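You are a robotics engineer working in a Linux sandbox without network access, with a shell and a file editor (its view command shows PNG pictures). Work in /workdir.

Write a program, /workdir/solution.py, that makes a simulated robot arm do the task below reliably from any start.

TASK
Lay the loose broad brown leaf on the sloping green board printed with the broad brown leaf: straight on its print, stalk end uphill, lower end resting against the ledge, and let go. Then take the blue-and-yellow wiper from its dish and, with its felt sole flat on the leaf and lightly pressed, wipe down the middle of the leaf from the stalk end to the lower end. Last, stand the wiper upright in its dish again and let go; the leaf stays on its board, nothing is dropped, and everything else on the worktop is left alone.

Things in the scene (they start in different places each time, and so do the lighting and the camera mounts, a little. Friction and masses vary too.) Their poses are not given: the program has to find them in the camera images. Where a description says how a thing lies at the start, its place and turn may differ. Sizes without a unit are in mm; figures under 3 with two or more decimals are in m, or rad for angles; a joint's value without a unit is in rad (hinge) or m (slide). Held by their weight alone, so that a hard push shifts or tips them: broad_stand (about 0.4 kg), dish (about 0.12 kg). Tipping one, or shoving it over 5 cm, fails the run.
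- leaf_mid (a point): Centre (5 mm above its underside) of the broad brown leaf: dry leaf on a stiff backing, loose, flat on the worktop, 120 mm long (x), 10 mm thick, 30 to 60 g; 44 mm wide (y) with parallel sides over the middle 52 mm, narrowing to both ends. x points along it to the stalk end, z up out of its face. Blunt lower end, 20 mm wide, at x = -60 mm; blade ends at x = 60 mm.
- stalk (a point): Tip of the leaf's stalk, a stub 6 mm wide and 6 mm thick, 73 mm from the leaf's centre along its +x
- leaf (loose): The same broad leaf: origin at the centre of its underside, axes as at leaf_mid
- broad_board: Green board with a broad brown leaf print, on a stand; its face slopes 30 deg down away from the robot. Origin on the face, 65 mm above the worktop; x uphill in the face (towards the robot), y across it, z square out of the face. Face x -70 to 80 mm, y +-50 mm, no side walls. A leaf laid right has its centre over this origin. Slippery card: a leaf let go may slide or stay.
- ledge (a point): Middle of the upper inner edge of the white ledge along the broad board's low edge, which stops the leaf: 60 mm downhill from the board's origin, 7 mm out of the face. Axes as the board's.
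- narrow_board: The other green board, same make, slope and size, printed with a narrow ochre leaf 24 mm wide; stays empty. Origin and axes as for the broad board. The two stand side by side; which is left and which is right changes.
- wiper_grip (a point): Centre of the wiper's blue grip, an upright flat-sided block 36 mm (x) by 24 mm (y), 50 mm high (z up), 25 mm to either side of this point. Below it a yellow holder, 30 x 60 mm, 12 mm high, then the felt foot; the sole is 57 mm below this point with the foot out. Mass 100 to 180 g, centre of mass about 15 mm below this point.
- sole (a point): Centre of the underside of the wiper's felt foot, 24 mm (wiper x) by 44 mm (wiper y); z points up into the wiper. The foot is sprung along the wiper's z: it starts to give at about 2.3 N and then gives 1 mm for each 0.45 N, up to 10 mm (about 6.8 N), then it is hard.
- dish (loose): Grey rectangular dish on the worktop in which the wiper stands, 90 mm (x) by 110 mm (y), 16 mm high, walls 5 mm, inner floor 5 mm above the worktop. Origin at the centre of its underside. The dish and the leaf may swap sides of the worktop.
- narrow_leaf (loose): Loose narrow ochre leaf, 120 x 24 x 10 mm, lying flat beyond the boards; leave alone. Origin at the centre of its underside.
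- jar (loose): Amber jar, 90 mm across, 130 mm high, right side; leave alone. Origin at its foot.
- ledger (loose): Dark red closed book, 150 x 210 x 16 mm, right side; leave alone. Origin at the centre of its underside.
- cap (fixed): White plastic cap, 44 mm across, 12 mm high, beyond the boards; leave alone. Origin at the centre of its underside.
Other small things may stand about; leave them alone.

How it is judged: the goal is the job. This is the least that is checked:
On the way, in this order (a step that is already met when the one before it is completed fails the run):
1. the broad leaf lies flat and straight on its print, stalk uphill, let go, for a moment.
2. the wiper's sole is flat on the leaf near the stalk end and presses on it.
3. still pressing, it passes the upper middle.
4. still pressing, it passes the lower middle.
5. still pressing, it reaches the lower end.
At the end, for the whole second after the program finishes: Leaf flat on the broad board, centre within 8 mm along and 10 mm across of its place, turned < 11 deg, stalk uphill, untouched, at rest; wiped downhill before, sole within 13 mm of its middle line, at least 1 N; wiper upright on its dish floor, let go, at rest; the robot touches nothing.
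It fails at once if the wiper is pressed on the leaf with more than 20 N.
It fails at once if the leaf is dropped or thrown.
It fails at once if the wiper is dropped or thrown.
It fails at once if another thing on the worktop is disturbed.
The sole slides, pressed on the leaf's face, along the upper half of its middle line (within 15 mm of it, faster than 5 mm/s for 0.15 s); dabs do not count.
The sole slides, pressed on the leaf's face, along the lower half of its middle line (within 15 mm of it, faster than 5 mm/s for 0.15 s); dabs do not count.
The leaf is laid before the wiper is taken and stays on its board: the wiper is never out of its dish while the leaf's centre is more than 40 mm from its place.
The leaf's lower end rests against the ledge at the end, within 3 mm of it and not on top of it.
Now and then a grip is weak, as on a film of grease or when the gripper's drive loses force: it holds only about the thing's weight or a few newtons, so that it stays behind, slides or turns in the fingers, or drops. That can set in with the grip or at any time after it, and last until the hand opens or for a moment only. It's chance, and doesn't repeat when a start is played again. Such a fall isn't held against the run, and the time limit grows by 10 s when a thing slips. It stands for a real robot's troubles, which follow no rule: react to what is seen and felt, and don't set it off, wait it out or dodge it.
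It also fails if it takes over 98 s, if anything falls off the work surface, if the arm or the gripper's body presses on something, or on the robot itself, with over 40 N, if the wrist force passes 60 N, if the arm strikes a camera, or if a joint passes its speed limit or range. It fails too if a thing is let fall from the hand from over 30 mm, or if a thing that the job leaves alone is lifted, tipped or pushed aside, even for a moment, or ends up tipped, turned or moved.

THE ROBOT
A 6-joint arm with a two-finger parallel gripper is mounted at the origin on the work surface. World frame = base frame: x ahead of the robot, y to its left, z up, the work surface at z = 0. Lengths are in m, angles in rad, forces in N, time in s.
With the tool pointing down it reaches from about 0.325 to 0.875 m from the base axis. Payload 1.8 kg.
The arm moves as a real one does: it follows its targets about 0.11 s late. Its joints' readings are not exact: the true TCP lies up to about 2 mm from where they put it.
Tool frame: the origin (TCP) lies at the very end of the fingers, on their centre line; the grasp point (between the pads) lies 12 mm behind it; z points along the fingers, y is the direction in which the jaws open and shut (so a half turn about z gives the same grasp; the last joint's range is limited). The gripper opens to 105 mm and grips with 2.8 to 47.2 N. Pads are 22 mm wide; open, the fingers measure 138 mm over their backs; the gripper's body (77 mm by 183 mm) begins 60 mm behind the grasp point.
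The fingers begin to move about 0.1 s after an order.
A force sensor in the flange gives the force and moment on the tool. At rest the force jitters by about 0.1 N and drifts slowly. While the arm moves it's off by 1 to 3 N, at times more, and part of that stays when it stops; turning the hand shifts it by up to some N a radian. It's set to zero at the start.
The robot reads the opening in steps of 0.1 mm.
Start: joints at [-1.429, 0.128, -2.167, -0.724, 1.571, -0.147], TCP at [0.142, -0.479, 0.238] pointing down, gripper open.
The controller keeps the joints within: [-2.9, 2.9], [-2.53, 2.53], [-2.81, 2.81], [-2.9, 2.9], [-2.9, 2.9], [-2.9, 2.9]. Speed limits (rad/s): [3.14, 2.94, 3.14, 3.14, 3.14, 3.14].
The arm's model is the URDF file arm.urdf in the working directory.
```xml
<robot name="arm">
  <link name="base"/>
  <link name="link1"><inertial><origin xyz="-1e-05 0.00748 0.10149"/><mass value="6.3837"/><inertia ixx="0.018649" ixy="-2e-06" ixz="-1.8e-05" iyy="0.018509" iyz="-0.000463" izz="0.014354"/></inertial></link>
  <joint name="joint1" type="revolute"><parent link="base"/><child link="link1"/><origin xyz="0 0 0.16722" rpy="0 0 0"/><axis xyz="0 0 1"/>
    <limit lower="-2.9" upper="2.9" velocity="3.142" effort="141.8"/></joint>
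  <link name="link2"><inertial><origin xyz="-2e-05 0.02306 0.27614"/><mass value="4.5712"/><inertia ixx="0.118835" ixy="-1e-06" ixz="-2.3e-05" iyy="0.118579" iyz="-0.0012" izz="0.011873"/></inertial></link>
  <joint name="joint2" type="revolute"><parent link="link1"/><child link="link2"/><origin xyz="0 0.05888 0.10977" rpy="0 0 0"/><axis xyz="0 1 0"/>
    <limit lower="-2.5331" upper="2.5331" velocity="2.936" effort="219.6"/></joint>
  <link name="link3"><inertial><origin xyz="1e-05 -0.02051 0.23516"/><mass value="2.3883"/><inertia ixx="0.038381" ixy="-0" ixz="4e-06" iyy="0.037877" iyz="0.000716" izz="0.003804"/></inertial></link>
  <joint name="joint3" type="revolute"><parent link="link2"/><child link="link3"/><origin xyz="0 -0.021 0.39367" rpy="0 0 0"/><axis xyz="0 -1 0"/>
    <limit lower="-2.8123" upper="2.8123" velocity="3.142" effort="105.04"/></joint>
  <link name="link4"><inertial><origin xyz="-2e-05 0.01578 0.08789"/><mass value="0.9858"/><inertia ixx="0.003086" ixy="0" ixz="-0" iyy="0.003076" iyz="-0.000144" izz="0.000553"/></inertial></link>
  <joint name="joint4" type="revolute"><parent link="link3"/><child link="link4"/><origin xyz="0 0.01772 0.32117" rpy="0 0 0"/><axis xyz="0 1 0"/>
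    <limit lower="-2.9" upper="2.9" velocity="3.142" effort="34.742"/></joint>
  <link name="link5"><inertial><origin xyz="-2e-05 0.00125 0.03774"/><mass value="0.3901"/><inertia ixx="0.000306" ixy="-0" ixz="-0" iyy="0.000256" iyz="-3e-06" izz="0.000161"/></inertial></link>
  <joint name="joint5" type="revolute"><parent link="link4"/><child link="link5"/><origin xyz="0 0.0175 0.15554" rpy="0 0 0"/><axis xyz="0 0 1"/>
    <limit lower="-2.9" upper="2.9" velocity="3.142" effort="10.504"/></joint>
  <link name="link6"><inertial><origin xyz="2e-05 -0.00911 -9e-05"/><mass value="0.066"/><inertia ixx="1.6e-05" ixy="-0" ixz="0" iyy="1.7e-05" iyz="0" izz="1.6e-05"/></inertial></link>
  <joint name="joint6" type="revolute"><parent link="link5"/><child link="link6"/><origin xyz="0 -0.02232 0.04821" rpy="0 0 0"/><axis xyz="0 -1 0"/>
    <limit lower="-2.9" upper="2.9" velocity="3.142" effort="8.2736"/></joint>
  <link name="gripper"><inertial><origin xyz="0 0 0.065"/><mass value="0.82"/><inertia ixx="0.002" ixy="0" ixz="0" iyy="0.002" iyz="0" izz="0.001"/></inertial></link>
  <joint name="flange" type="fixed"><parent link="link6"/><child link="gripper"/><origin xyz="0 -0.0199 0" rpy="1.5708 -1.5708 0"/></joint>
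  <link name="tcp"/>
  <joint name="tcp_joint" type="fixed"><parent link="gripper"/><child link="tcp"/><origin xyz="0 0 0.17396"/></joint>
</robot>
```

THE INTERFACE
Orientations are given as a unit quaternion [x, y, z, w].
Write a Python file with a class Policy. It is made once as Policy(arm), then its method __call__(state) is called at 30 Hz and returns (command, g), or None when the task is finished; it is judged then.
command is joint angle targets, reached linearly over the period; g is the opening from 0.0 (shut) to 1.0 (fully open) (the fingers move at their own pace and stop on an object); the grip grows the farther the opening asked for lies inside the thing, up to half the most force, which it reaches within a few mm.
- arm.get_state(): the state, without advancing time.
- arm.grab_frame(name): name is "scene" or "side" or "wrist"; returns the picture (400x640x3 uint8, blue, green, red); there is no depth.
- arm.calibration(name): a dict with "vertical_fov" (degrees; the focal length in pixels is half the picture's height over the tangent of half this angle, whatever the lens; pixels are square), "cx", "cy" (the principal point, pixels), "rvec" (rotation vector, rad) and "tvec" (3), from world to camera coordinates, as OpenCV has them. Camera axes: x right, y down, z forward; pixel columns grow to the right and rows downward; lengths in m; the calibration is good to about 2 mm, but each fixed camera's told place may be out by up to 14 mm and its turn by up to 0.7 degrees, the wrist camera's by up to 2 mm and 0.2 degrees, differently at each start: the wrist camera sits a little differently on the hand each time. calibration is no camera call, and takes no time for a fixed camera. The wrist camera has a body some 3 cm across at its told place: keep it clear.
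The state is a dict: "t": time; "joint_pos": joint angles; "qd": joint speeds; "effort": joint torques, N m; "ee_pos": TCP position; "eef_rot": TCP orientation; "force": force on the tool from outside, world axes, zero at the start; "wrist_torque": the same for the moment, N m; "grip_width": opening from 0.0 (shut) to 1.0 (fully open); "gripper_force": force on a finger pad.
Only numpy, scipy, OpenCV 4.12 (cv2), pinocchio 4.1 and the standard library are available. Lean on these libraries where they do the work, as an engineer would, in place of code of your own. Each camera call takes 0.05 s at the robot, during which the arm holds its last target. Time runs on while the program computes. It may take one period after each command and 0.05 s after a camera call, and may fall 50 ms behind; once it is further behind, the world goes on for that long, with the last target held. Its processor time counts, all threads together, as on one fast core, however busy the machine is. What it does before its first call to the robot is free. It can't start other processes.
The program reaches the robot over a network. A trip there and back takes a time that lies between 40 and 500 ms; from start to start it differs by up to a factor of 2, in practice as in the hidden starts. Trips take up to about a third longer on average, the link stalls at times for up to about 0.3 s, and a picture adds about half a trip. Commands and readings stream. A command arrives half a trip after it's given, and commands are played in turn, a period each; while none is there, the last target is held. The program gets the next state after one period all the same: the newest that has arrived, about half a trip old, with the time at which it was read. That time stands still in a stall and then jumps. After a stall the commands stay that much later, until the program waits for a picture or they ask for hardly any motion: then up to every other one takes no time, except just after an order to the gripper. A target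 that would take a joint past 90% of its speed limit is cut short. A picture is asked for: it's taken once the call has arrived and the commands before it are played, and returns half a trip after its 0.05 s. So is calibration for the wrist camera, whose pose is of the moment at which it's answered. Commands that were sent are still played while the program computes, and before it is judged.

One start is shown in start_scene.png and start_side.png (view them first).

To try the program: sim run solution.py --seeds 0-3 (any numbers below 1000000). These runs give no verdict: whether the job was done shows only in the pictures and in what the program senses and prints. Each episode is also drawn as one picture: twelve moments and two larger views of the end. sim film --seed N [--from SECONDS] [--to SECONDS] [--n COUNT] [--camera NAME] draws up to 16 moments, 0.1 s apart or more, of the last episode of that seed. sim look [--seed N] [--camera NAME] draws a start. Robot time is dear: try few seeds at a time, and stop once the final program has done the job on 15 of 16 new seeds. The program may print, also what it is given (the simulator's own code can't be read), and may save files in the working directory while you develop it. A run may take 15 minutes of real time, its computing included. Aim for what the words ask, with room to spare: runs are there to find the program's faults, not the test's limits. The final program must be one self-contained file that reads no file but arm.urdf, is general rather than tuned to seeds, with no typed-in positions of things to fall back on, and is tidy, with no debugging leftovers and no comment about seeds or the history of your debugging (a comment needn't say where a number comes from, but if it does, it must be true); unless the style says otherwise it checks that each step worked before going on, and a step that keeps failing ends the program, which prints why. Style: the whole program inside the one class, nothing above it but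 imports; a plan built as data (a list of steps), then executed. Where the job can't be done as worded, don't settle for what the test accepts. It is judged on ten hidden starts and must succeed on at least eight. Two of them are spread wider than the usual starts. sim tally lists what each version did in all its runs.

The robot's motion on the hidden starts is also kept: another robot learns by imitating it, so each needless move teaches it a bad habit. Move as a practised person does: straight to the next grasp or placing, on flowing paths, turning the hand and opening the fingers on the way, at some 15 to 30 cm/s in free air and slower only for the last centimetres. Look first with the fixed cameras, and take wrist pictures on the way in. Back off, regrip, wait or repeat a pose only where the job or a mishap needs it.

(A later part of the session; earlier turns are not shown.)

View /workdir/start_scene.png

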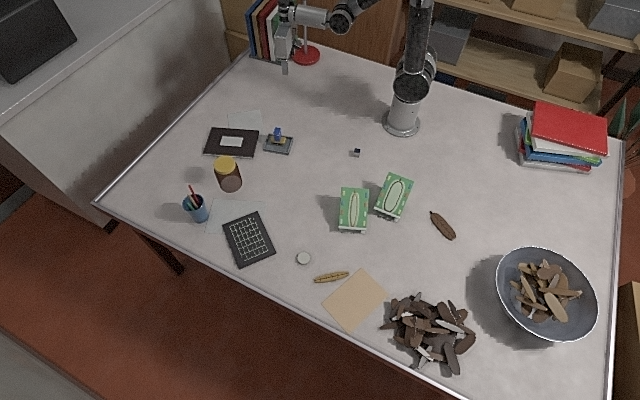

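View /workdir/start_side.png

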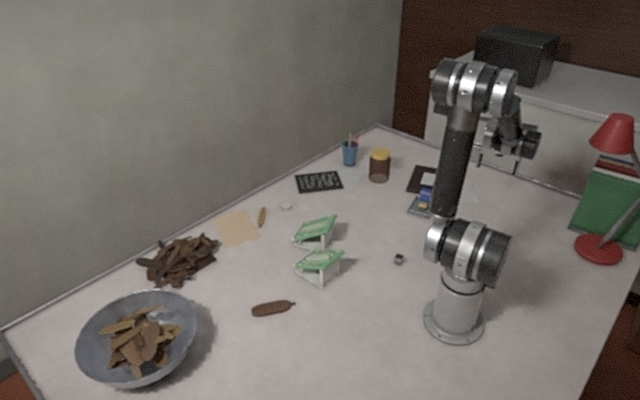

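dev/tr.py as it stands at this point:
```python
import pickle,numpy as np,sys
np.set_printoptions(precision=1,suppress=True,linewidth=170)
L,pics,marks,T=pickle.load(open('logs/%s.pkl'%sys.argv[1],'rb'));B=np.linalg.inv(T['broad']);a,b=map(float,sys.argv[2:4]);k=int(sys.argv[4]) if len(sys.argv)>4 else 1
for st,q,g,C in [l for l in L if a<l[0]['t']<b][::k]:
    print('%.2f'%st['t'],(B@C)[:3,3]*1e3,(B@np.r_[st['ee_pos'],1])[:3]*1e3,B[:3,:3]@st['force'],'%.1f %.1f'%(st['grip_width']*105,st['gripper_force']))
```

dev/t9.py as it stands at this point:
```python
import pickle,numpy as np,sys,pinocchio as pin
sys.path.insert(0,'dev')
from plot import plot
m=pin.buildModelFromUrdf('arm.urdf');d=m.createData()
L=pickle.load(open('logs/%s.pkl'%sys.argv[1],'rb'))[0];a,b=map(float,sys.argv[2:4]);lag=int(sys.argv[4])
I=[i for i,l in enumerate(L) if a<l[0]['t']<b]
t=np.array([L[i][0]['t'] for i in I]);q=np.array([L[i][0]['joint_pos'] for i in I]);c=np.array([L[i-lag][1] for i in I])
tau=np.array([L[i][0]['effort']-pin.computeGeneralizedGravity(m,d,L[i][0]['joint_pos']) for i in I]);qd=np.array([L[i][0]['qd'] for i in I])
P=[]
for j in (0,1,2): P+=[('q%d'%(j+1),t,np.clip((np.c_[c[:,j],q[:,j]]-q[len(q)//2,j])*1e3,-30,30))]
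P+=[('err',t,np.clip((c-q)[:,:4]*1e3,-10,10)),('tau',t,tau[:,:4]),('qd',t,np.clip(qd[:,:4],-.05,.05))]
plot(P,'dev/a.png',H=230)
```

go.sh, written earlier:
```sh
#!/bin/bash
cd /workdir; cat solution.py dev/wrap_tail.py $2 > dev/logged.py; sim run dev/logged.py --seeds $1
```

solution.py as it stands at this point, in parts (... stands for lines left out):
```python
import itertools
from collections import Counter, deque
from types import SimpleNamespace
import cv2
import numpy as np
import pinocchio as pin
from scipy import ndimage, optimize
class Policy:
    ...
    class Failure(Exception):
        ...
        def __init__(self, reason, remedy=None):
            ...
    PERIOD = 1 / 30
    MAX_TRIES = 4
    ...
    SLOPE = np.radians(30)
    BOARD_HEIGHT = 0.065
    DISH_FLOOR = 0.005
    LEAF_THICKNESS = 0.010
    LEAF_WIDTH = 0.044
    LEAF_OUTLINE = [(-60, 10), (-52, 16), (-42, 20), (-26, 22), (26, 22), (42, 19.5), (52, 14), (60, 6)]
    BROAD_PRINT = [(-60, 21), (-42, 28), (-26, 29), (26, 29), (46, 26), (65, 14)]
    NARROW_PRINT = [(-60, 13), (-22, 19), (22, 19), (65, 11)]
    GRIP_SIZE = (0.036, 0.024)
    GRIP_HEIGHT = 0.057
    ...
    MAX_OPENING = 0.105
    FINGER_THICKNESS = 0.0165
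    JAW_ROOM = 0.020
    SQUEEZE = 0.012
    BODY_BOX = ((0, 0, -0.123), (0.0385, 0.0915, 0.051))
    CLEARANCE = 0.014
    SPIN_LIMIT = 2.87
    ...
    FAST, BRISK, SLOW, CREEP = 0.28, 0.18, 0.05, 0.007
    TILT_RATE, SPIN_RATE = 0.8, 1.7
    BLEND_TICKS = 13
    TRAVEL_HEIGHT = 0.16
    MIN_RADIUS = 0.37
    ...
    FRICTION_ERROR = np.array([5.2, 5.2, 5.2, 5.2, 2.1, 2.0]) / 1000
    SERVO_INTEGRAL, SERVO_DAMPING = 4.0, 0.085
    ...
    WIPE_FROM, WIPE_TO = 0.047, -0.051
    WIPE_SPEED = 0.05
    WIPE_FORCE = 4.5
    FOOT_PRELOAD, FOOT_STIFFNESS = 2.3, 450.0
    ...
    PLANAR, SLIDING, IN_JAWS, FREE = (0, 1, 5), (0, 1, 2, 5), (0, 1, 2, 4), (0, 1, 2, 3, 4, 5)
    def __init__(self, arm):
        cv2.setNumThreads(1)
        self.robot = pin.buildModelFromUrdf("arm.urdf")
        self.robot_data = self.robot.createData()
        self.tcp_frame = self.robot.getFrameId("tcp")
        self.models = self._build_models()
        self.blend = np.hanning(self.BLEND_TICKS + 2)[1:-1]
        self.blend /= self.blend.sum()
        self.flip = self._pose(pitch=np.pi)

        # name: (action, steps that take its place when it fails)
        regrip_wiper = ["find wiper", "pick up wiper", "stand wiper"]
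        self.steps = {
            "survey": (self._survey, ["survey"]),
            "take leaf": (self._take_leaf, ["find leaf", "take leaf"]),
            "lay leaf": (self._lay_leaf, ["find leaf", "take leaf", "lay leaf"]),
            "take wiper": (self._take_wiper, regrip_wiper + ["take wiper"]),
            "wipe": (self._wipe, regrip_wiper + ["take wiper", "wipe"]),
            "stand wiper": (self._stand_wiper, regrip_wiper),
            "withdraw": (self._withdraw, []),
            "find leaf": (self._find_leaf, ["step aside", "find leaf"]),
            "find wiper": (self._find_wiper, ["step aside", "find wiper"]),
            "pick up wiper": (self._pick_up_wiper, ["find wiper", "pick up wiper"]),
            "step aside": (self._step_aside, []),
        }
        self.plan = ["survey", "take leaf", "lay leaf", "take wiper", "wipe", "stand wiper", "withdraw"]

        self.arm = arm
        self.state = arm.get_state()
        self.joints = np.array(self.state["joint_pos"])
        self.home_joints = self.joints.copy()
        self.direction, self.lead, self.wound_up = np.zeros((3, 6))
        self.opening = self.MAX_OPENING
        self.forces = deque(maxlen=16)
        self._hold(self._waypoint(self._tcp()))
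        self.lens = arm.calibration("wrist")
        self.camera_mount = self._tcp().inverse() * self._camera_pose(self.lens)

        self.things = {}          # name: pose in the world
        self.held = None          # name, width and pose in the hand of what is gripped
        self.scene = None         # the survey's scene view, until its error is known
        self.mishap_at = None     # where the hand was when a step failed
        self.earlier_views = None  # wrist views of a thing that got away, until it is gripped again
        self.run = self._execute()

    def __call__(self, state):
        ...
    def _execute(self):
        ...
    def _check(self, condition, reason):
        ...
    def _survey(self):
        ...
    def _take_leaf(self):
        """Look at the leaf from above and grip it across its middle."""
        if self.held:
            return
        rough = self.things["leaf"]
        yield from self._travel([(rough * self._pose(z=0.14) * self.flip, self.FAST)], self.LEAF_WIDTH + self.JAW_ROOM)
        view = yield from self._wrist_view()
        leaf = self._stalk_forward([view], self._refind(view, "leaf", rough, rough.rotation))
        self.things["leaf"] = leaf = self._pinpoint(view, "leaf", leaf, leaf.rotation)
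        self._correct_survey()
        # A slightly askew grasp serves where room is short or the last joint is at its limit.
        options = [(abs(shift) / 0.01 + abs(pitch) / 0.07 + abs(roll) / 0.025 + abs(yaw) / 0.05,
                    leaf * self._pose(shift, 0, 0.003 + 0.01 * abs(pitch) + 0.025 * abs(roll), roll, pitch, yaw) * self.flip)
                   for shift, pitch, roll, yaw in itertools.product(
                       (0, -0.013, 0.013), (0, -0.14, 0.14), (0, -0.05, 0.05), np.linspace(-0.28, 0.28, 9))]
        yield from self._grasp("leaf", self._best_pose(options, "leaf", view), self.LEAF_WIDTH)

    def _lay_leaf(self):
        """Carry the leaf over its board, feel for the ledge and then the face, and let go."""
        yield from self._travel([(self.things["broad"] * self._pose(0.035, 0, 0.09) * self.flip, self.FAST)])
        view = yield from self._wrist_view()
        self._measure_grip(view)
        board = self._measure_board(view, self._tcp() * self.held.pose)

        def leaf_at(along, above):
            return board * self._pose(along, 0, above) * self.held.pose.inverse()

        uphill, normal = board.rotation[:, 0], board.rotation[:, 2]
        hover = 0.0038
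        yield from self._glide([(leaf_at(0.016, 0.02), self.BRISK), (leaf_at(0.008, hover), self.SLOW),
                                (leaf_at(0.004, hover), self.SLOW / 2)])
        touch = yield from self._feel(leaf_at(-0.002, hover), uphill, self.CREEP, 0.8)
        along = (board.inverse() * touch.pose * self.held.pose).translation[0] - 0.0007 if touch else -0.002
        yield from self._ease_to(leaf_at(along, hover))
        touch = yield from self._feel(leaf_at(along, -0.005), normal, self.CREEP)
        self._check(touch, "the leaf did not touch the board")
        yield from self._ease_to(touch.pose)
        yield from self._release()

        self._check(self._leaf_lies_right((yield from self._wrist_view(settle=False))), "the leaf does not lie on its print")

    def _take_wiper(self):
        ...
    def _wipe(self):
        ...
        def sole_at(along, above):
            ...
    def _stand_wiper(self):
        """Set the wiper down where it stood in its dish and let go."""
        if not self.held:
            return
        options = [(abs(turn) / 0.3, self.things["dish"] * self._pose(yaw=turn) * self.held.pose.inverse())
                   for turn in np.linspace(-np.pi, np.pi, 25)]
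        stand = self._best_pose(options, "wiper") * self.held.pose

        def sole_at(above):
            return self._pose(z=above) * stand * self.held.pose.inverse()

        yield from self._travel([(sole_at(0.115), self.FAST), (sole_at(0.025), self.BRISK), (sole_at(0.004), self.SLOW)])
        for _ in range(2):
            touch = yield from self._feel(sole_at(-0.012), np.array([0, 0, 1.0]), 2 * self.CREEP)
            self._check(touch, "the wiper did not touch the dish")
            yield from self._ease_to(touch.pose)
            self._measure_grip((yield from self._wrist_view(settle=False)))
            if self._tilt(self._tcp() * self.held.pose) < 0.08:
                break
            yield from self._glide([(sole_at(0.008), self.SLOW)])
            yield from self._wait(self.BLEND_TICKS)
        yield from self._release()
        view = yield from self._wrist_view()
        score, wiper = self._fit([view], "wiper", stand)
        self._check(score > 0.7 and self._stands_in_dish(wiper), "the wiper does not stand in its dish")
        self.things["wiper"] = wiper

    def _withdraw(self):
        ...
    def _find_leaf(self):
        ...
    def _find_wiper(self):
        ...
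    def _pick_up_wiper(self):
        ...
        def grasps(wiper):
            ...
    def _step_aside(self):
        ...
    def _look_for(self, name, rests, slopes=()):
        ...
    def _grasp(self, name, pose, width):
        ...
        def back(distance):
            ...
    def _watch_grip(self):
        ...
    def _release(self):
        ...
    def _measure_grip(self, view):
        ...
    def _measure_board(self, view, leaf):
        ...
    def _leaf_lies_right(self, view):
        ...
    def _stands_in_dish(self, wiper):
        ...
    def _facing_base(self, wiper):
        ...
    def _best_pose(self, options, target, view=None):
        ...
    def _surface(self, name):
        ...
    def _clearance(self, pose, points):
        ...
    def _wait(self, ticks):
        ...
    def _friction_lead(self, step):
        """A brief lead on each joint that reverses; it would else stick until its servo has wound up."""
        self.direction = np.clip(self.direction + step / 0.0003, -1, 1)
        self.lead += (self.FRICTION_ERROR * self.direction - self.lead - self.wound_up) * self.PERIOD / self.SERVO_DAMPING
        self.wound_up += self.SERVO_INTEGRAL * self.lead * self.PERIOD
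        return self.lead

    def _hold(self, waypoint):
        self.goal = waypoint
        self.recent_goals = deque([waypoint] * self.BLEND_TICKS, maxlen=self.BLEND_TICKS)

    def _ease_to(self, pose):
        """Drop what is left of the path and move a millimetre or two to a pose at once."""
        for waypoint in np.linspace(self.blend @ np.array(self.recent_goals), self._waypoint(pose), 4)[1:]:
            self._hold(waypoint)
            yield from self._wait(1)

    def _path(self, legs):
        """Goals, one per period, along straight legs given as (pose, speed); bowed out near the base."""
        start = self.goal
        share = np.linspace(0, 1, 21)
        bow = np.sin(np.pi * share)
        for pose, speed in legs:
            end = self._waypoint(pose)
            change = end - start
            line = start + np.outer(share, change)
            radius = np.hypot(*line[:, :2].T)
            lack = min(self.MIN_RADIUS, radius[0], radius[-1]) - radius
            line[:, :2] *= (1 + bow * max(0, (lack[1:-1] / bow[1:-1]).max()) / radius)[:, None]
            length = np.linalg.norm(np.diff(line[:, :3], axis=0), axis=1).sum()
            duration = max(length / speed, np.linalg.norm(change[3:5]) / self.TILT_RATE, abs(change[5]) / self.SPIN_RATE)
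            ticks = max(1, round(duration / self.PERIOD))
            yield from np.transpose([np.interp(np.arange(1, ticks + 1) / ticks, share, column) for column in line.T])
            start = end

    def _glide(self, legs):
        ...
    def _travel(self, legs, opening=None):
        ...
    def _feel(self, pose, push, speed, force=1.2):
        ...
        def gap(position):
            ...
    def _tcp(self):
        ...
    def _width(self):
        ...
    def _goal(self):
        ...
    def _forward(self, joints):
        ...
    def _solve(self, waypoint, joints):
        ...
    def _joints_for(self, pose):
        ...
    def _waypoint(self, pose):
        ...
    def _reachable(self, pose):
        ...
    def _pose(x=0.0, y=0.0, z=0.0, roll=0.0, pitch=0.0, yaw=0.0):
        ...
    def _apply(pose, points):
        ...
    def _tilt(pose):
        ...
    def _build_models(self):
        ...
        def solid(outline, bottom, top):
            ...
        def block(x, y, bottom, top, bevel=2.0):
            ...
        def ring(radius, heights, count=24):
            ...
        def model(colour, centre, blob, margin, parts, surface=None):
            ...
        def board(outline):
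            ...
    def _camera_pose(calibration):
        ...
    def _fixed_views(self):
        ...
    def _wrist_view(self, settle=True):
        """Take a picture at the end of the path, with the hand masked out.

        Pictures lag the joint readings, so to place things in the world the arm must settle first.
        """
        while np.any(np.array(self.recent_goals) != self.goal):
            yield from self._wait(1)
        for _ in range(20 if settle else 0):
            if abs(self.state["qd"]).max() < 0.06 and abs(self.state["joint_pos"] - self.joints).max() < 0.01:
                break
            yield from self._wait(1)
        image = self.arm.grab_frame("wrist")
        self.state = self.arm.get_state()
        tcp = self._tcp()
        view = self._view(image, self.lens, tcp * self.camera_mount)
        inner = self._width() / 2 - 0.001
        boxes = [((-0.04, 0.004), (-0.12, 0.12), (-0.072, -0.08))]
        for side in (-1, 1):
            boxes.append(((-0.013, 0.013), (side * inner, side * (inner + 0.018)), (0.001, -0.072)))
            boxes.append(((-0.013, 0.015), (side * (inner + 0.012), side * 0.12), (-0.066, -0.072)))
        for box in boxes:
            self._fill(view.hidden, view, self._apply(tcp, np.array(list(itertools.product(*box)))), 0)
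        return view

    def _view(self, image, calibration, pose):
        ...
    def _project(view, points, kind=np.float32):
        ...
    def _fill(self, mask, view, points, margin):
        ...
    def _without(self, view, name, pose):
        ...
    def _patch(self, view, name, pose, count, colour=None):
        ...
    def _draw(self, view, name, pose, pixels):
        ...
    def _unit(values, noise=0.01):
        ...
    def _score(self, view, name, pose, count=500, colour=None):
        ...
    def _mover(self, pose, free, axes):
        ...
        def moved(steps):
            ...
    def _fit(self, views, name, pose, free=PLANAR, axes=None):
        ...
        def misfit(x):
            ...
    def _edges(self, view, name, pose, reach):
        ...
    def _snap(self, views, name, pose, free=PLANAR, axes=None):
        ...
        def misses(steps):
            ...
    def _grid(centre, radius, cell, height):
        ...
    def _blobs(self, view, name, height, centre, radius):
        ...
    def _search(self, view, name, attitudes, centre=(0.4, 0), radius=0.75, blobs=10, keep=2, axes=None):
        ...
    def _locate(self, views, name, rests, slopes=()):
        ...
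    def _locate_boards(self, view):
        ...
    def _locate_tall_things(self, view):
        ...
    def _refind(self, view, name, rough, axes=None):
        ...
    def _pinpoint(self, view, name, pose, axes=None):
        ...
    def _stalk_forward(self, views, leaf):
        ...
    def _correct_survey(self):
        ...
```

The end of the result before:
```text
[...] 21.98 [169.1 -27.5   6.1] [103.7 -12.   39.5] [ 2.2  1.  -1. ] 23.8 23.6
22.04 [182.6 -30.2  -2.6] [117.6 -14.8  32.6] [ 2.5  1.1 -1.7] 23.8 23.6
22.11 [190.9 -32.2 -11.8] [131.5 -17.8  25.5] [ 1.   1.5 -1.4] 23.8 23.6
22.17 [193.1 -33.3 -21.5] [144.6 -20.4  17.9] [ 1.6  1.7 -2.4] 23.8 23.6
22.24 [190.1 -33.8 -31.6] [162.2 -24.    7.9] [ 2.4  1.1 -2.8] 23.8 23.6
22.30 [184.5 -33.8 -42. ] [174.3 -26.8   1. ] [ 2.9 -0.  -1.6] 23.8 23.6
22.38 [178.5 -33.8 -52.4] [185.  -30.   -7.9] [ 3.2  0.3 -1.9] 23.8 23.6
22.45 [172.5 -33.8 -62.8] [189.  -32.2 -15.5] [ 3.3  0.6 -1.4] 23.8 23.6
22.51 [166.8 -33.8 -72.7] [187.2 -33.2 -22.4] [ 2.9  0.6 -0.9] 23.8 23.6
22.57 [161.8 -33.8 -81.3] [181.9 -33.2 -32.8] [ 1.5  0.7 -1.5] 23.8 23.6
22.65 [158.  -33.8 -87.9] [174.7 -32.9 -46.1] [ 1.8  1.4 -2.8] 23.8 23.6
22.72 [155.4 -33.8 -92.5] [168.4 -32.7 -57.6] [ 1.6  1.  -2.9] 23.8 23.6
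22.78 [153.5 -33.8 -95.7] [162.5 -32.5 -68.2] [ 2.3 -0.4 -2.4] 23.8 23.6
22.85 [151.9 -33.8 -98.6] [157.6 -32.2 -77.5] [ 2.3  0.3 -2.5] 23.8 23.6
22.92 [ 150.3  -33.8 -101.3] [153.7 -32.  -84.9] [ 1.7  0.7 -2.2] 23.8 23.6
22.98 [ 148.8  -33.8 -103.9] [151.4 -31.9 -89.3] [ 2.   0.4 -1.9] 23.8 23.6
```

```bash
cd /workdir; python3 dev/tr.py 97995 9.8 13 2; echo; python3 dev/tr.py 97995 19.8 23.4 3; echo; python3 dev/tr.py 97995 26.2 27.6 2; python3 dev/t9.py 97995 9.8 13 8
```

View /workdir/dev/a.png

```text
9.82 [ 2.3 -0.5 15. ] [27.4  6.8 72.9] [3.3 1.4 0.6] 43.5 23.6
9.88 [ 0.7 -0.5 11.9] [23.7  5.6 64.2] [2.9 1.2 0. ] 43.5 23.6
9.96 [-0.7 -0.5  9.1] [18.   3.7 50.9] [ 3.2  0.7 -0.2] 43.5 23.6
10.02 [-2.2 -0.5  6.9] [14.1  2.4 41.7] [ 2.6  0.5 -0.5] 43.5 23.6
10.09 [-3.7 -0.5  5.4] [ 9.5  1.  30.8] [3.8 0.5 0.2] 43.5 23.6
10.15 [-5.1 -0.5  4.7] [ 6.5  0.3 23.8] [ 3.7  1.6 -0.8] 43.5 23.6
10.22 [-6.3 -0.5  4.5] [ 3.9 -0.3 17.8] [ 3.3  1.1 -0.6] 43.5 23.6
10.28 [-7.2 -0.5  4.5] [ 2.  -0.5 14. ] [ 3.6  1.  -0.6] 43.5 23.6
10.36 [-7.8 -0.5  4.5] [ 0.3 -0.6 11.3] [ 3.5  1.1 -1.1] 43.5 23.6
10.43 [-8.3 -0.5  4.5] [-1.1 -0.7  9.3] [ 2.9  1.  -0.6] 43.5 23.6
10.48 [-8.7 -0.5  4.5] [-2.4 -0.8  8. ] [ 3.1  1.1 -0.1] 43.5 23.6
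10.55 [-9.2 -0.5  4.5] [-3.6 -0.8  5.8] [ 4.   0.5 -0. ] 43.5 23.6
10.62 [-9.7 -0.5  4.5] [-4.6 -0.7  3.6] [ 3.4  1.5 -0.9] 43.5 23.6
10.69 [-10.1  -0.5   4.5] [-6.1 -1.2  3.9] [ 3.1  1.2 -0.5] 43.5 23.6
10.74 [-10.6  -0.5   4.5] [-7.  -1.5  4.3] [ 3.2  1.3 -0.6] 43.5 23.6
10.82 [-11.1  -0.5   4.5] [-7.9 -1.2  4.7] [ 3.4  0.8 -0.7] 43.5 23.6
10.89 [-11.5  -0.5   4.5] [-8.3 -0.6  4.6] [ 3.4  1.  -0.6] 43.5 23.6
10.94 [-12.   -0.5   4.5] [-8.7 -0.3  4.7] [ 3.7  1.  -0.6] 43.5 23.6
10.94 [-12.4  -0.5   4.5] [-8.7 -0.3  4.7] [ 3.7  1.  -0.6] 43.5 23.6
11.09 [-12.7  -0.5   4.5] [-9.8 -0.2  4.7] [ 4.8  1.2 -0.8] 43.5 23.6
11.15 [-11.2  -0.5   4.5] [-10.2  -0.3   4.6] [ 4.5  0.9 -0.5] 43.5 23.6
11.22 [-10.5  -0.5   4.5] [-10.7  -0.4   4.6] [ 4.3  1.2 -0.5] 43.5 23.6
11.29 [-10.5  -0.5   4.5] [-11.2  -0.4   4.6] [ 4.7  1.3 -0.4] 43.5 23.6
11.35 [-10.5  -0.5   4.4] [-11.6  -0.5   4.6] [ 4.1  1.5 -0.4] 43.5 23.6
11.41 [-10.5  -0.5   4.2] [-12.   -0.5   4.5] [ 4.4  1.2 -0.6] 43.5 23.6
11.47 [-10.5  -0.5   3.8] [-12.3  -0.5   4.5] [4.2 1.1 0. ] 43.5 23.6
11.56 [-10.5  -0.5   3.4] [-12.4  -0.5   4.5] [ 3.8  1.3 -0.6] 43.5 23.6
11.62 [-10.5  -0.5   2.9] [-12.1  -0.4   4.4] [ 2.9  1.2 -0.3] 43.5 23.6
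11.69 [-10.5  -0.5   2.5] [-11.1  -0.1   4.1] [ 3.3  1.1 -0.4] 43.5 23.6
11.76 [-10.5  -0.5   2. ] [-10.8  -0.1   4.8] [ 3.2  1.2 -0.3] 43.5 23.6
11.82 [-10.5  -0.5   1.5] [-10.7  -0.2   5. ] [ 2.8  0.9 -0.5] 43.5 23.6
11.88 [-10.5  -0.5   1.1] [-10.7  -0.1   4.6] [ 3.   1.3 -0.3] 43.5 23.6
11.95 [-10.5  -0.5   0.6] [-10.6  -0.    4.3] [ 3.2  1.1 -0.4] 43.5 23.6
12.02 [-10.5  -0.5   0.1] [-10.6   0.    4. ] [ 3.3  1.1 -0.4] 43.5 23.6
12.09 [-10.5  -0.5   1.2] [-10.8  -0.    3.9] [3.6 1.1 1.1] 43.5 23.6
12.16 [-10.5  -0.5   3.9] [-10.9  -0.1   3.8] [3.5 1.7 2.6] 43.5 23.6
12.21 [-10.5  -0.5   3.9] [-10.8  -0.5   3.5] [3.7 1.8 3.1] 43.5 23.6
12.29 [-10.5  -0.5   3.9] [-10.5  -1.    2.7] [4.7 1.7 3.7] 43.5 23.6
12.34 [-10.5  -0.5   3.9] [-10.5  -1.1   2.6] [8.2 3.2 8. ] 43.5 23.6
12.43 [-10.5  -0.5   3.9] [-10.5  -1.1   2.6] [13.6  3.6 13.3] 43.5 23.6
12.49 [-10.5  -0.5   3.9] [-10.5  -1.1   2.6] [13.7  3.4 13.4] 43.5 23.6
12.55 [-10.5  -0.5   3.9] [-10.6  -1.2   2.7] [10.5  2.7  8.7] 43.5 23.6
12.62 [-10.5  -0.5   3.9] [-10.1  -1.    2.7] [3.6 1.2 0.2] 44.2 0.0
12.69 [-10.5  -0.5   3.9] [-9.6 -0.9  2.5] [ 3.2  1.4 -0.2] 52.6 0.0
12.75 [-10.5  -0.5   4. ] [-9.6 -0.9  3. ] [ 3.1  1.2 -0.3] 60.4 0.0

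19.82 [48.1  0.5 50.4] [48.2  0.7 61.9] [ 3.4  0.9 -1.1] 23.8 23.6
19.93 [48.1  0.5 48.7] [47.8  1.4 55.4] [ 2.7  1.  -1.3] 23.8 23.6
20.02 [48.1  0.5 47.3] [47.4  1.8 51.6] [ 2.5  1.1 -0.8] 23.8 23.6
20.12 [48.1  0.5 45.9] [47.4  1.7 49.3] [ 2.7  1.2 -1.3] 23.8 23.6
20.22 [48.1  0.5 44.5] [47.7  1.  47.4] [ 2.6  0.9 -0.9] 23.8 23.6
20.32 [48.1  0.5 43.2] [47.7  0.5 47. ] [2.9 1.  1.9] 23.8 23.6
20.41 [48.1  0.5 42.4] [48.   0.3 46.3] [2.9 1.6 1.6] 23.8 23.6
20.52 [48.1  0.5 42.2] [48.1  0.3 44.7] [3.2 1.  2.8] 23.8 23.6
20.62 [47.6  0.5 42.2] [48.2  0.3 43.6] [3.4 1.2 3. ] 23.8 23.6
20.70 [45.5  0.5 42.2] [48.2  0.3 43.1] [4.  0.7 3.2] 23.8 23.6
20.80 [41.4  0.5 42.2] [48.2  0.3 43.1] [3.3 1.1 3.3] 23.8 23.6
20.93 [36.5  0.6 42.2] [47.1  0.  42.9] [4.  1.7 3.3] 23.8 23.6
21.02 [31.5  0.6 42.3] [44.1 -0.5 42.7] [4.1 0.9 3.3] 23.8 23.6
21.12 [26.5  0.6 42.3] [38.6  0.2 42. ] [3.9 1.2 3. ] 23.8 23.6
21.23 [21.5  0.6 42.3] [33.3  0.6 41.6] [3.5 0.7 3.2] 23.8 23.6
21.32 [16.5  0.7 42.3] [28.2  0.7 41.7] [4.2 1.7 3.7] 23.8 23.6
21.42 [11.5  0.7 42.4] [23.7  0.8 42. ] [3.6 1.  3.3] 23.8 23.6
21.52 [ 6.5  0.7 42.4] [18.8  0.8 42.2] [4.2 0.4 3.1] 23.8 23.6
21.62 [ 1.5  0.7 42.4] [13.4  0.8 42.3] [3.9 1.1 3.5] 23.8 23.6
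21.73 [-3.5  0.8 42.5] [ 8.4  0.8 42.3] [3.7 0.7 3.3] 23.8 23.6
21.82 [-8.5  0.8 42.5] [ 3.4  0.8 42.4] [3.9 0.7 3.2] 23.8 23.6
21.93 [-13.5   0.8  42.4] [-1.6  0.8 42.4] [3.9 0.7 3.2] 23.8 23.6
22.02 [-18.5   0.8  42.4] [-6.1  0.8 42.4] [3.6 1.3 3.3] 23.8 23.6
22.12 [-23.5   0.8  42.4] [-10.8   0.8  42.3] [4.2 1.6 3.2] 23.8 23.6
22.22 [-28.5   0.9  42.4] [-15.7   0.8  42.5] [4.1 1.2 2.6] 23.8 23.6
22.31 [-33.5   0.9  42.3] [-20.3   0.8  42.5] [4.1 0.8 3.5] 23.8 23.6
22.43 [-38.5   0.9  42.3] [-26.1   0.9  42.3] [3.7 1.4 3.5] 23.8 23.6
22.52 [-43.4   0.9  42.3] [-30.7   0.9  42.3] [3.7 0.9 4. ] 23.8 23.6
22.62 [-47.4   1.   42.3] [-35.7   0.9  42.3] [3.8 1.3 3.3] 23.8 23.6
22.73 [-49.4   1.   42.4] [-41.1   0.9  42.3] [3.9 0.4 2.6] 23.8 23.6
22.82 [-49.8   1.   42.5] [-45.3   1.   42.1] [3.5 0.5 3.7] 23.8 23.6
22.93 [-49.9   1.   42.4] [-48.8   1.1  41.6] [3.9 1.1 3.8] 23.8 23.6
23.02 [-49.9   1.   42.4] [-50.    1.1  41.6] [3.9 0.7 3.3] 23.8 23.6
23.12 [-49.9   1.   42.4] [-50.1   1.1  42. ] [3.9 0.6 3.3] 23.8 23.6
23.22 [-49.9   1.   42.4] [-50.1   1.1  41.9] [4.1 0.8 3. ] 23.8 23.6

26.21 [ 144.4  -37.9 -109.1] [ 145.8  -38.4 -102.5] [ 2.3  1.  -2.4] 23.8 23.6
26.26 [ 143.9  -37.9 -109.9] [ 145.3  -38.6 -103.5] [ 2.5  0.5 -2.1] 23.8 23.6
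26.34 [ 143.4  -37.9 -110.7] [ 144.6  -38.8 -105.2] [ 2.3  1.1 -2.3] 23.8 23.6
26.39 [ 143.   -37.9 -111.5] [ 144.2  -38.8 -106. ] [ 2.5  0.5 -2. ] 23.8 23.6
26.46 [ 142.5  -37.9 -112.3] [ 143.8  -38.8 -107. ] [ 2.2  0.9 -2. ] 23.8 23.6
26.53 [ 142.   -37.9 -113.1] [ 143.3  -38.8 -107.9] [ 2.6  0.7 -1.9] 23.8 23.6
26.61 [ 142.7  -37.9 -112. ] [ 142.8  -39.  -108.5] [4.5 1.3 0. ] 23.8 23.6
26.67 [ 144.4  -37.9 -109. ] [ 142.4  -39.  -109.2] [4.2 0.7 0.3] 23.8 23.6
26.97 [ 144.4  -37.9 -109. ] [ 144.7  -36.7 -112.5] [ 3.6 -0.1  1.1] 23.8 23.6
27.06 [ 144.4  -37.9 -109. ] [ 146.2  -36.5 -110.7] [3.2 0.4 0.1] 23.8 23.6
27.12 [ 144.4  -37.9 -109. ] [ 146.7  -36.4 -110.2] [ 3.  -0.   0.2] 23.8 23.6
27.19 [ 144.4  -37.9 -109. ] [ 147.   -36.  -110.8] [ 2.7  0.9 -1.1] 28.0 0.0
27.25 [ 144.4  -37.9 -109. ] [ 147.1  -35.9 -111. ] [ 2.9  0.6 -1.2] 37.0 0.0
27.52 [ 144.5  -37.9 -108.8] [ 147.1  -35.9 -111. ] [ 2.7  0.5 -1.1] 44.0 0.0
27.59 [ 145.3  -37.9 -107.4] [ 147.1  -35.9 -111. ] [ 2.6  0.5 -1.3] 44.0 0.0
```

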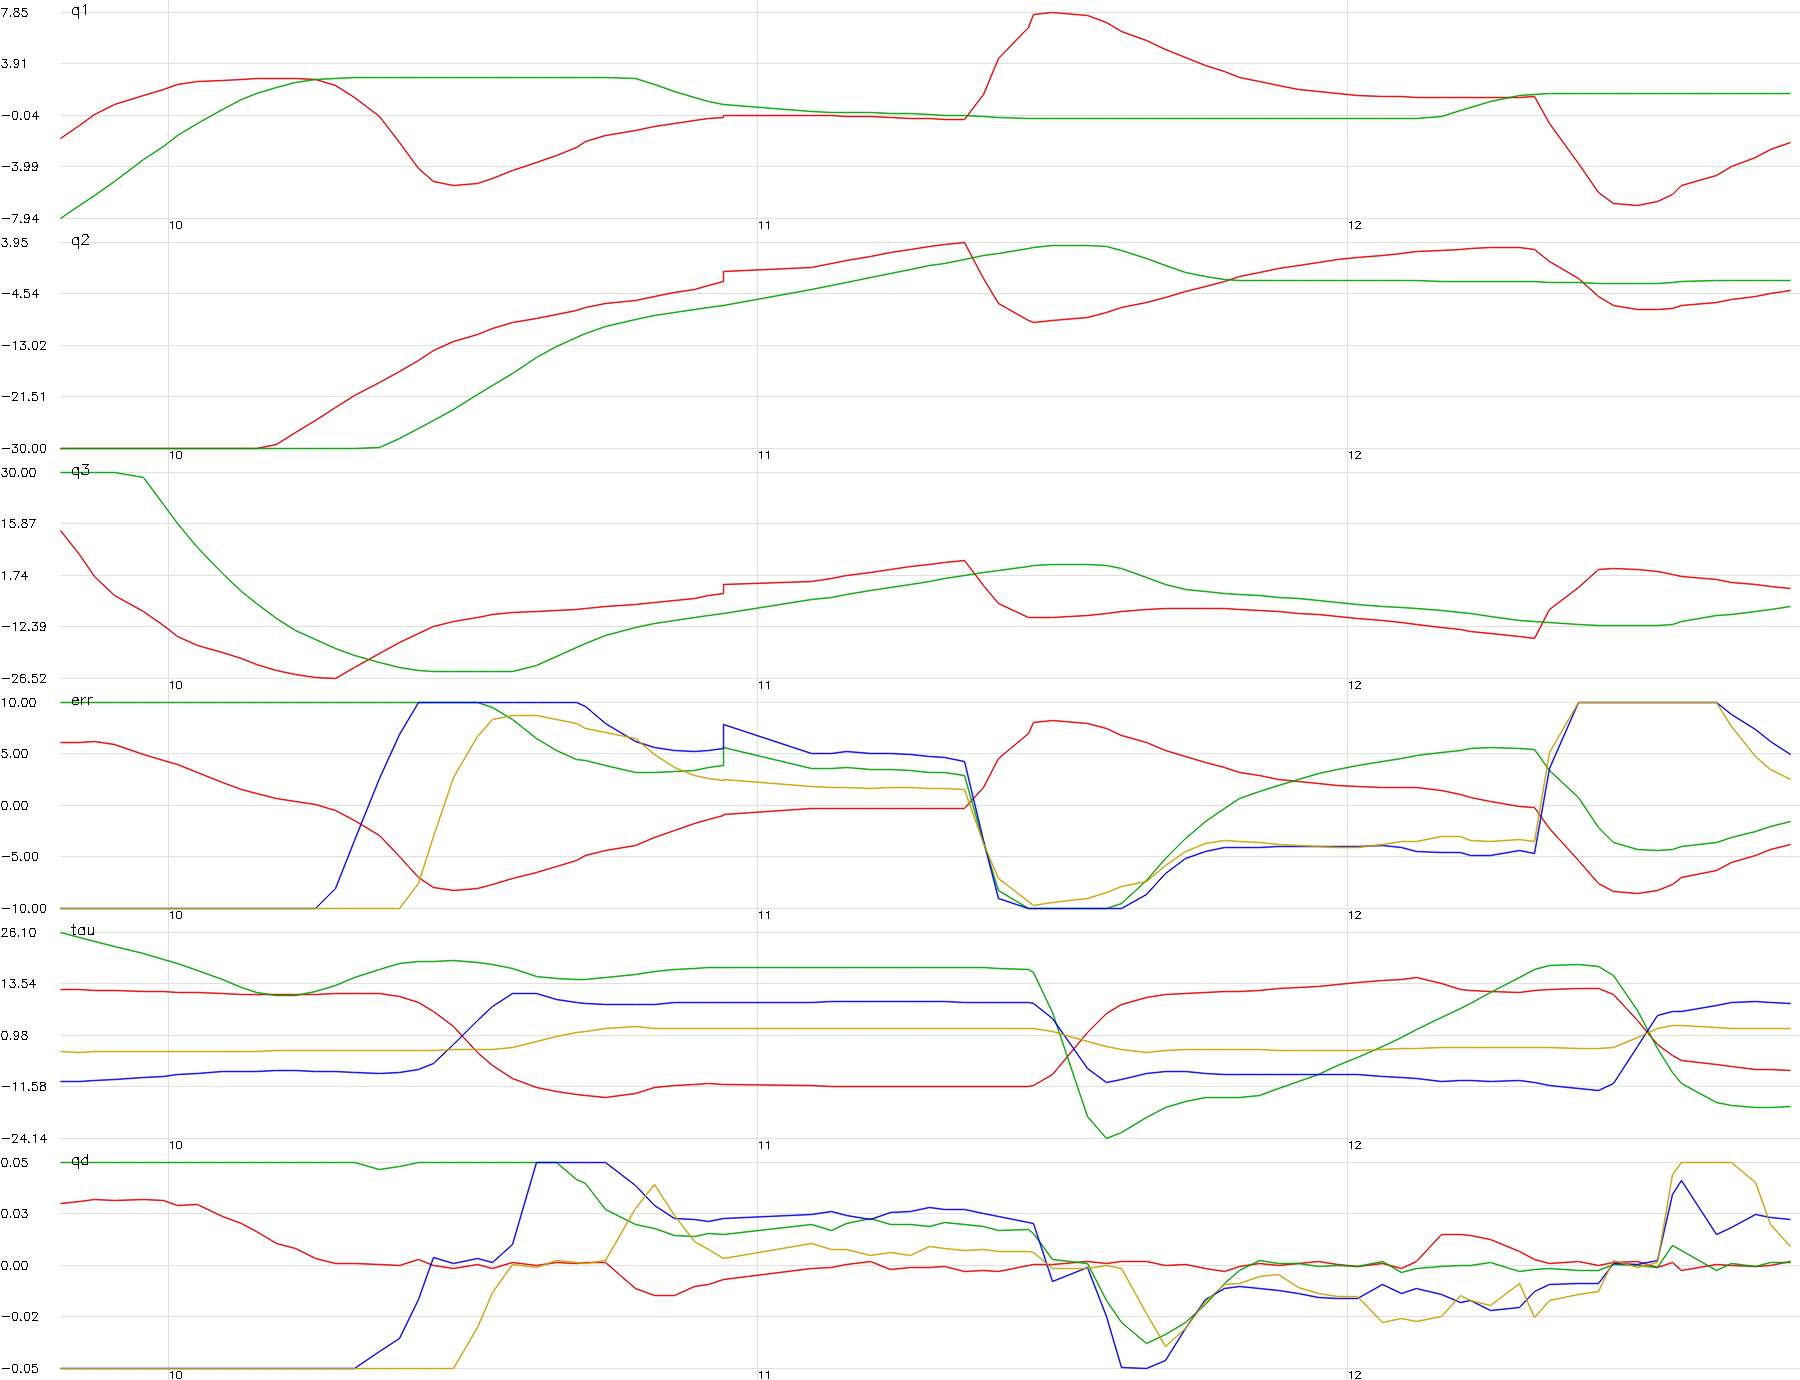

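```bash
cd /workdir; python3 - <<'E'
s=open('solution.py').read()
def rep(a,b,n=1):
    global s
    assert s.count(a)>=1,a
    s=s.replace(a,b)
a=s.index("        touch = yield from self._feel(leaf_at(-0.002, hover)"); b=s.index("        yield from self._release()\n\n        self._check(self._leaf")
s=s[:a]+'''        yield from self._feel(leaf_at(-0.002, hover), uphill, self.CREEP, 0.8)
        self._halt()
        along = (board.inverse() * self._goal() * self.held.pose).translation[0]
        yield from self._glide([(leaf_at(along, 0.0007), 2 * self.CREEP)])
        yield from self._wait(self.BLEND_TICKS - 3)
'''+s[b:]
rep("        yield from self._release()\n\n        self._check(self._leaf","        yield from self._release()\n        self._check(self._leaf")
rep("uphill, normal = board.rotation[:, 0], board.rotation[:, 2]\n        hover = 0.0038","uphill, hover = board.rotation[:, 0], 0.0038")
rep("feel for the ledge and then the face, and let go","feel for the ledge, lower it onto the face and let go")
a=s.index("        yield from self._travel([(sole_at(0.115)"); b=s.index("        yield from self._release()\n        view = yield from self._wrist_view()\n        score, wiper")
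s=s[:a]+'''        yield from self._travel([(sole_at(0.115), self.FAST), (sole_at(0.04), self.BRISK)])
        self._measure_grip((yield from self._wrist_view(settle=False)))
        yield from self._glide([(sole_at(0.015), self.BRISK), (sole_at(0.004), self.SLOW)])
        for depth in (0.0015, 0.008, 0.02):
            if touch := (yield from self._feel(sole_at(-depth), np.array([0, 0, 1.0]), 2 * self.CREEP)):
                break
        self._check(touch, "the wiper did not touch the dish")
        self._halt()
'''+s[b:]
rep("        view = yield from self._wrist_view()\n        score, wiper","        view = yield from self._wrist_view(settle=False)\n        score, wiper")
a=s.index("    def _hold(self"); b=s.index("    def _path(")
s=s[:a]+'''    def _halt(self):
        """Drop what is left of a slow path."""
        self.goal = self.blend @ np.array(self.recent_goals)
        self.recent_goals.extend([self.goal] * self.BLEND_TICKS)

'''+s[b:]
rep("        self._hold(self._waypoint(self._tcp()))\n","        self.goal = self._waypoint(self._tcp())\n        self.recent_goals = deque([self.goal] * self.BLEND_TICKS, maxlen=self.BLEND_TICKS)\n")
rep("step / 0.0003","step / 0.0005")
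rep('''        image = self.arm.grab_frame("wrist")
''','''        if abs(self.lead).max() > 0.001:  # the last command is held during the picture, so it must carry no lead
            self.lead, self.wound_up = np.zeros(6), self.FRICTION_ERROR * self.direction
            yield from self._wait(1)
        image = self.arm.grab_frame("wrist")
''')
open('solution.py','w').write(s)
E
dev/go.sh 100-105
```

```text
seed 100: ran (30.43 s, 0.68 s of it while the program computed)
  peaks (forces smoothed over 0.04 s; joint_speed as a share of its limit): {'wrist_N': 13.63, 'joint_speed': 0.54}
  printed:
    0.0 -- survey
    id 30876
       locate leaf 2 [495.2, 316.5, 0.0, 0.0, -0.0, 38.7] [0.53, 0.93]
       locate wiper 2 [402.7, -246.5, 5.0, 0.0, -0.0, 36.2] [0.92, 0.68]
    0.1 -- take leaf
       best [0.0, 0.0, 0.0, 0.0, 0.0, -4.0] clear 114 -> 118
    6.7 -- lay leaf
         snap leaf ((0, 1),) 0.49 [0.0, 2.2, 0.0, -0.0, -0.0, 0.0] [593.7, -0.9, 159.6, -0.0, -29.8, 171.1]
         snap leaf ((0, 1, 2, 4),) 0.55 [-0.8, 1.7, -0.7, -0.0, 4.9, 0.0] [594.2, -0.5, 158.6, -0.0, -24.9, 171.1]
         snap leaf ((0, 1, 2, 4),) 0.58 [-3.7, -0.7, 2.5, 0.0, 2.2, 0.0] [594.1, -0.4, 158.7, -0.0, -24.8, 171.1]
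         snap leaf ((0, 1, 2, 4),) 0.56 [-3.6, -0.2, 1.5, 0.0, 0.5, 0.0] [594.1, -0.5, 158.6, -0.0, -24.9, 171.1]
       grip [0.0, 0.0, -0.0, -0.0, -0.0, 0.0] 0.80->0.80
       11.57 feel: short of the end by 4.0
       leaf on board True [-2.1, 0.4, 3.7, 0.3, 0.0, -1.2] share 0.97
    12.7 -- take wiper
       wiper vs home [0.0, 0.0, 0.0, 0.0, -0.0, 0.0]
       best [0.0, 0.0, 0.0, -0.0, 0.0, 0.0] clear 31 -> 31
    16.9 -- wipe
       grip [0.0, 0.7, -0.0, -0.0, -0.0, 0.0] 0.93->0.94
       leaf on board True [-1.0, 0.3, 7.3, -0.2, -0.0, -1.7] share 1.00
       20.32 feel: short of the end by 5.7
       grip [0.0, -0.0, -0.0, -0.0, -0.0, 0.0] 0.95->0.95
    23.5 -- stand wiper
       best [0.0, 0.0, 0.0, 0.0, 0.0, -0.0] clear 42 -> 42
       grip [0.0, -0.0, -0.0, -0.0, -0.0, 0.0] 0.94->0.94
       27.32 feel: short of the end by 1.4
       wiper vs home [-0.4, 1.0, 0.0, -0.0, -0.0, 1.5]
    27.8 -- withdraw
    28.7 s: done.
seed 101: ran (30.91 s, 0.65 s of it while the program computed)
  peaks (forces smoothed over 0.04 s; joint_speed as a share of its limit): {'wrist_N': 3.52, 'joint_speed': 0.44}
  printed:
    0.0 -- survey
    id 17352
       locate leaf 2 [363.0, -401.5, 0.0, 0.0, -0.0, 61.8] [0.95, 0.68]
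       locate wiper 2 [391.0, 376.2, 5.0, 0.0, 0.0, -6.7] [0.94, 0.78]
    0.1 -- take leaf
       best [0.0, 0.0, 0.0, 0.0, -0.0, 0.0] clear 172 -> 172
    4.5 -- lay leaf
       grip [0.2, 0.5, 0.0, 0.0, -0.0, 0.0] 0.89->0.90
       8.84 feel: short of the end by 4.1
       leaf on board True [2.8, -0.3, -1.1, 0.0, 0.0, -0.8] share 0.88
    10.4 -- take wiper
       wiper vs home [0.0, 0.0, 0.0, 0.0, -0.0, 0.0]
       best [0.0, 0.0, -0.0, 0.0, -0.0, 0.0] clear 31 -> 31
    15.3 -- wipe
       grip [1.0, -1.8, -0.0, 0.0, 0.0, 0.0] 0.91->0.94
       leaf on board True [1.8, -0.3, -1.6, -0.0, -0.0, -0.2] share 1.00
       19.85 feel: short of the end by 4.9
       grip [0.0, -0.0, -0.0, 0.0, 0.0, 0.0] 0.95->0.95
    23.0 -- stand wiper
       best [0.0, 0.0, 0.0, -0.0, -0.0, 0.0] clear 42 -> 42
       grip [0.0, 0.1, -0.0, 0.0, 0.0, 0.0] 0.94->0.95
       27.70 feel: short of the end by 1.4
       wiper vs home [-0.1, -0.1, 0.0, 0.0, -0.0, 1.8]
    28.2 -- withdraw
    29.1 s: done.
seed 102: ran (28.47 s, 0.6 s of it while the program computed)
  peaks (forces smoothed over 0.04 s; joint_speed as a share of its limit): {'wrist_N': 3.72, 'joint_speed': 0.39}
  printed:
    0.0 -- survey
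    id 74393
       locate leaf 2 [416.1, -355.9, 0.0, 0.0, -0.0, 136.2] [0.96, 0.31]
       locate wiper 2 [484.8, 410.4, 5.0, 0.0, -0.0, 145.1] [0.93, 0.19]
    0.1 -- take leaf
       best [0.0, 0.0, 0.0, 0.0, -0.0, 0.0] clear 73 -> 73
    4.5 -- lay leaf
         snap leaf ((0, 1),) 0.73 [1.8, -1.0, -0.0, 0.0, 0.0, 0.0] [544.3, 180.4, 159.5, 0.0, -29.9, 177.6]
       grip [2.3, -0.4, -2.7, 0.0, -0.1, 0.0] 0.89->0.93
       9.75 feel: short of the end by 4.3
       leaf on board True [1.1, -0.3, 1.2, 0.0, 0.0, -0.1] share 1.00
    10.8 -- take wiper
       wiper vs home [0.0, 0.0, 0.0, 0.0, -0.0, 0.0]
       best [0.0, 0.0, 0.0, 0.0, 0.0, 0.0] clear 29 -> 29
    14.7 -- wipe
       grip [0.6, -0.6, -3.3, 0.0, 1.0, 0.0] 0.91->0.94
       leaf on board True [2.1, 0.2, -1.4, -0.1, 0.0, 0.2] share 0.97
       17.97 feel: short of the end by 5.1
       grip [0.1, 0.0, 0.0, 0.0, 0.0, 0.0] 0.95->0.94
    21.2 -- stand wiper
       best [0.0, 0.0, -0.0, 0.0, 0.0, 0.0] clear 33 -> 33
       grip [0.0, -0.1, 0.0, 0.0, 0.0, -0.0] 0.95->0.96
       24.87 feel: short of the end by None
       25.44 feel: short of the end by 4.8
       wiper vs home [-1.0, -0.1, 0.0, 0.0, -0.0, 0.8]
    25.9 -- withdraw
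    26.8 s: done.
seed 103: ran (30.42 s, 0.58 s of it while the program computed)
  peaks (forces smoothed over 0.04 s; joint_speed as a share of its limit): {'wrist_N': 14.59, 'joint_speed': 0.49}
  printed:
    0.1 -- survey
    id 29834
       locate leaf 2 [413.1, 419.8, 0.0, 0.0, -0.0, 75.5] [0.93, 0.2]
       locate wiper 2 [416.4, -274.4, 5.0, 0.0, -0.0, 119.5] [0.93, 0.36]
    0.1 -- take leaf
       best [0.0, 0.0, 0.0, 0.0, -0.0, 0.0] clear 55 -> 55
    7.2 -- lay leaf
       grip [1.3, 1.2, -0.0, 0.0, 0.0, 0.0] 0.78->0.81
       12.41 feel: short of the end by 3.7
       leaf on board True [0.6, 0.5, 1.9, 0.2, 0.0, 1.0] share 0.98
    13.6 -- take wiper
       wiper vs home [0.0, 0.0, 0.0, 0.0, -0.0, 0.0]
       best [0.0, 0.0, 0.0, 0.0, 0.0, 0.0] clear 31 -> 31
    17.2 -- wipe
       grip [0.0, 0.8, -0.0, 0.0, 0.0, 0.0] 0.93->0.93
       leaf on board True [0.9, 0.4, 5.0, -0.1, 0.0, 0.1] share 0.99
       20.61 feel: short of the end by 6.3
       grip [0.1, 0.0, -0.0, 0.0, 0.0, -0.0] 0.94->0.93
    23.8 -- stand wiper
       best [0.0, 0.0, 0.0, 0.0, 0.0, 0.0] clear 33 -> 33
       grip [-0.1, 0.2, 0.0, 0.0, 0.0, -0.0] 0.92->0.93
       27.26 feel: short of the end by 1.4
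       wiper vs home [-0.8, -0.1, 0.0, -0.0, 0.0, 1.3]
    27.8 -- withdraw
    28.7 s: done.
seed 104: ran (28.9 s, 0.48 s of it while the program computed)
  peaks (forces smoothed over 0.04 s; joint_speed as a share of its limit): {'wrist_N': 14.71, 'joint_speed': 0.41}
  printed:
    0.0 -- survey
    id 41548
       locate leaf 2 [518.2, 254.8, 0.0, 0.0, -0.0, 147.6] [0.96, 0.62]
       locate wiper 2 [518.0, -268.7, 5.0, 0.0, -0.0, 10.4] [0.89, 0.74]
    0.1 -- take leaf
       best [0.0, 0.0, 0.0, 0.0, -0.0, 0.0] clear 41 -> 41
    6.3 -- lay leaf
       grip [0.9, -0.1, -0.0, 0.0, 0.0, 0.0] 0.78->0.81
       10.16 feel: short of the end by 4.2
       leaf on board True [1.2, 2.2, 0.8, 0.1, 0.0, 0.0] share 0.85
    11.2 -- take wiper
       wiper vs home [0.0, 0.0, 0.0, 0.0, -0.0, 0.0]
       best [0.0, 0.0, 0.0, 0.0, 0.0, 0.0] clear 31 -> 31
    15.4 -- wipe
       grip [0.7, 0.0, -0.0, 0.0, -0.0, 0.0] 0.91->0.93
       leaf on board True [1.1, 2.3, 0.4, 0.0, 0.0, 0.1] share 0.85
       18.97 feel: short of the end by 6.2
       grip [0.0, -0.1, -0.0, -0.0, 0.0, 0.0] 0.94->0.93
    22.1 -- stand wiper
       best [0.0, 0.0, 0.0, 0.0, 0.0, 0.0] clear 42 -> 42
       grip [0.0, 0.1, -0.0, -0.0, 0.0, 0.0] 0.92->0.93
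       25.88 feel: short of the end by 1.2
       wiper vs home [-0.5, 1.2, 0.0, -0.0, 0.0, 1.4]
    26.4 -- withdraw
    27.2 s: done.
seed 105: ran (29.01 s, 0.5 s of it while the program computed)
  peaks (forces smoothed over 0.04 s; joint_speed as a share of its limit): {'wrist_N': 13.97, 'joint_speed': 0.44}
  printed:
    0.1 -- survey
    id 98873
       locate leaf 2 [417.5, -423.2, 0.0, 0.0, -0.0, 71.0] [0.96, 0.87]
       locate wiper 2 [460.2, 300.1, 5.0, 0.0, -0.0, 13.0] [0.92, 0.48]
    0.1 -- take leaf
       best [0.0, 0.0, -0.0, 0.0, -0.0, 0.0] clear 83 -> 83
    4.7 -- lay leaf
       grip [0.1, 1.9, -0.0, 0.0, 0.0, -0.0] 0.86->0.90
       9.89 feel: short of the end by 4.3
       leaf on board True [1.3, -0.1, 1.2, 0.1, -0.0, 0.1] share 1.00
    11.1 -- take wiper
       wiper vs home [0.0, 0.0, 0.0, 0.0, -0.0, 0.0]
       best [0.0, 0.0, 0.0, 0.0, 0.0, 0.0] clear 31 -> 31
    15.2 -- wipe
       grip [0.3, 1.9, -0.0, -0.0, -0.0, 0.0] 0.91->0.91
       leaf on board True [1.7, -0.3, 1.6, -0.1, 0.0, 0.0] share 1.00
       18.62 feel: short of the end by 5.1
       grip [-0.0, 0.0, 0.0, -0.0, -0.0, 0.0] 0.92->0.92
    22.0 -- stand wiper
       best [0.0, 0.0, 0.0, 0.0, -0.0, 0.0] clear 40 -> 40
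       grip [0.2, 0.3, -0.0, 0.0, -0.0, 0.0] 0.94->0.94
       25.77 feel: short of the end by 1.4
       wiper vs home [-0.7, 0.3, 0.0, -0.0, -0.0, 1.7]
    26.3 -- withdraw
    27.2 s: done.
seed 100 drawn, picture: /workdir/pics/film_18_100.png
seed 101 drawn, picture: /workdir/pics/film_18_101.png
seed 102 drawn, picture: /workdir/pics/film_18_102.png
seed 103 drawn, picture: /workdir/pics/film_18_103.png
seed 104 drawn, picture: /workdir/pics/film_18_104.png
seed 105 drawn, picture: /workdir/pics/film_18_105.png
6 run
```

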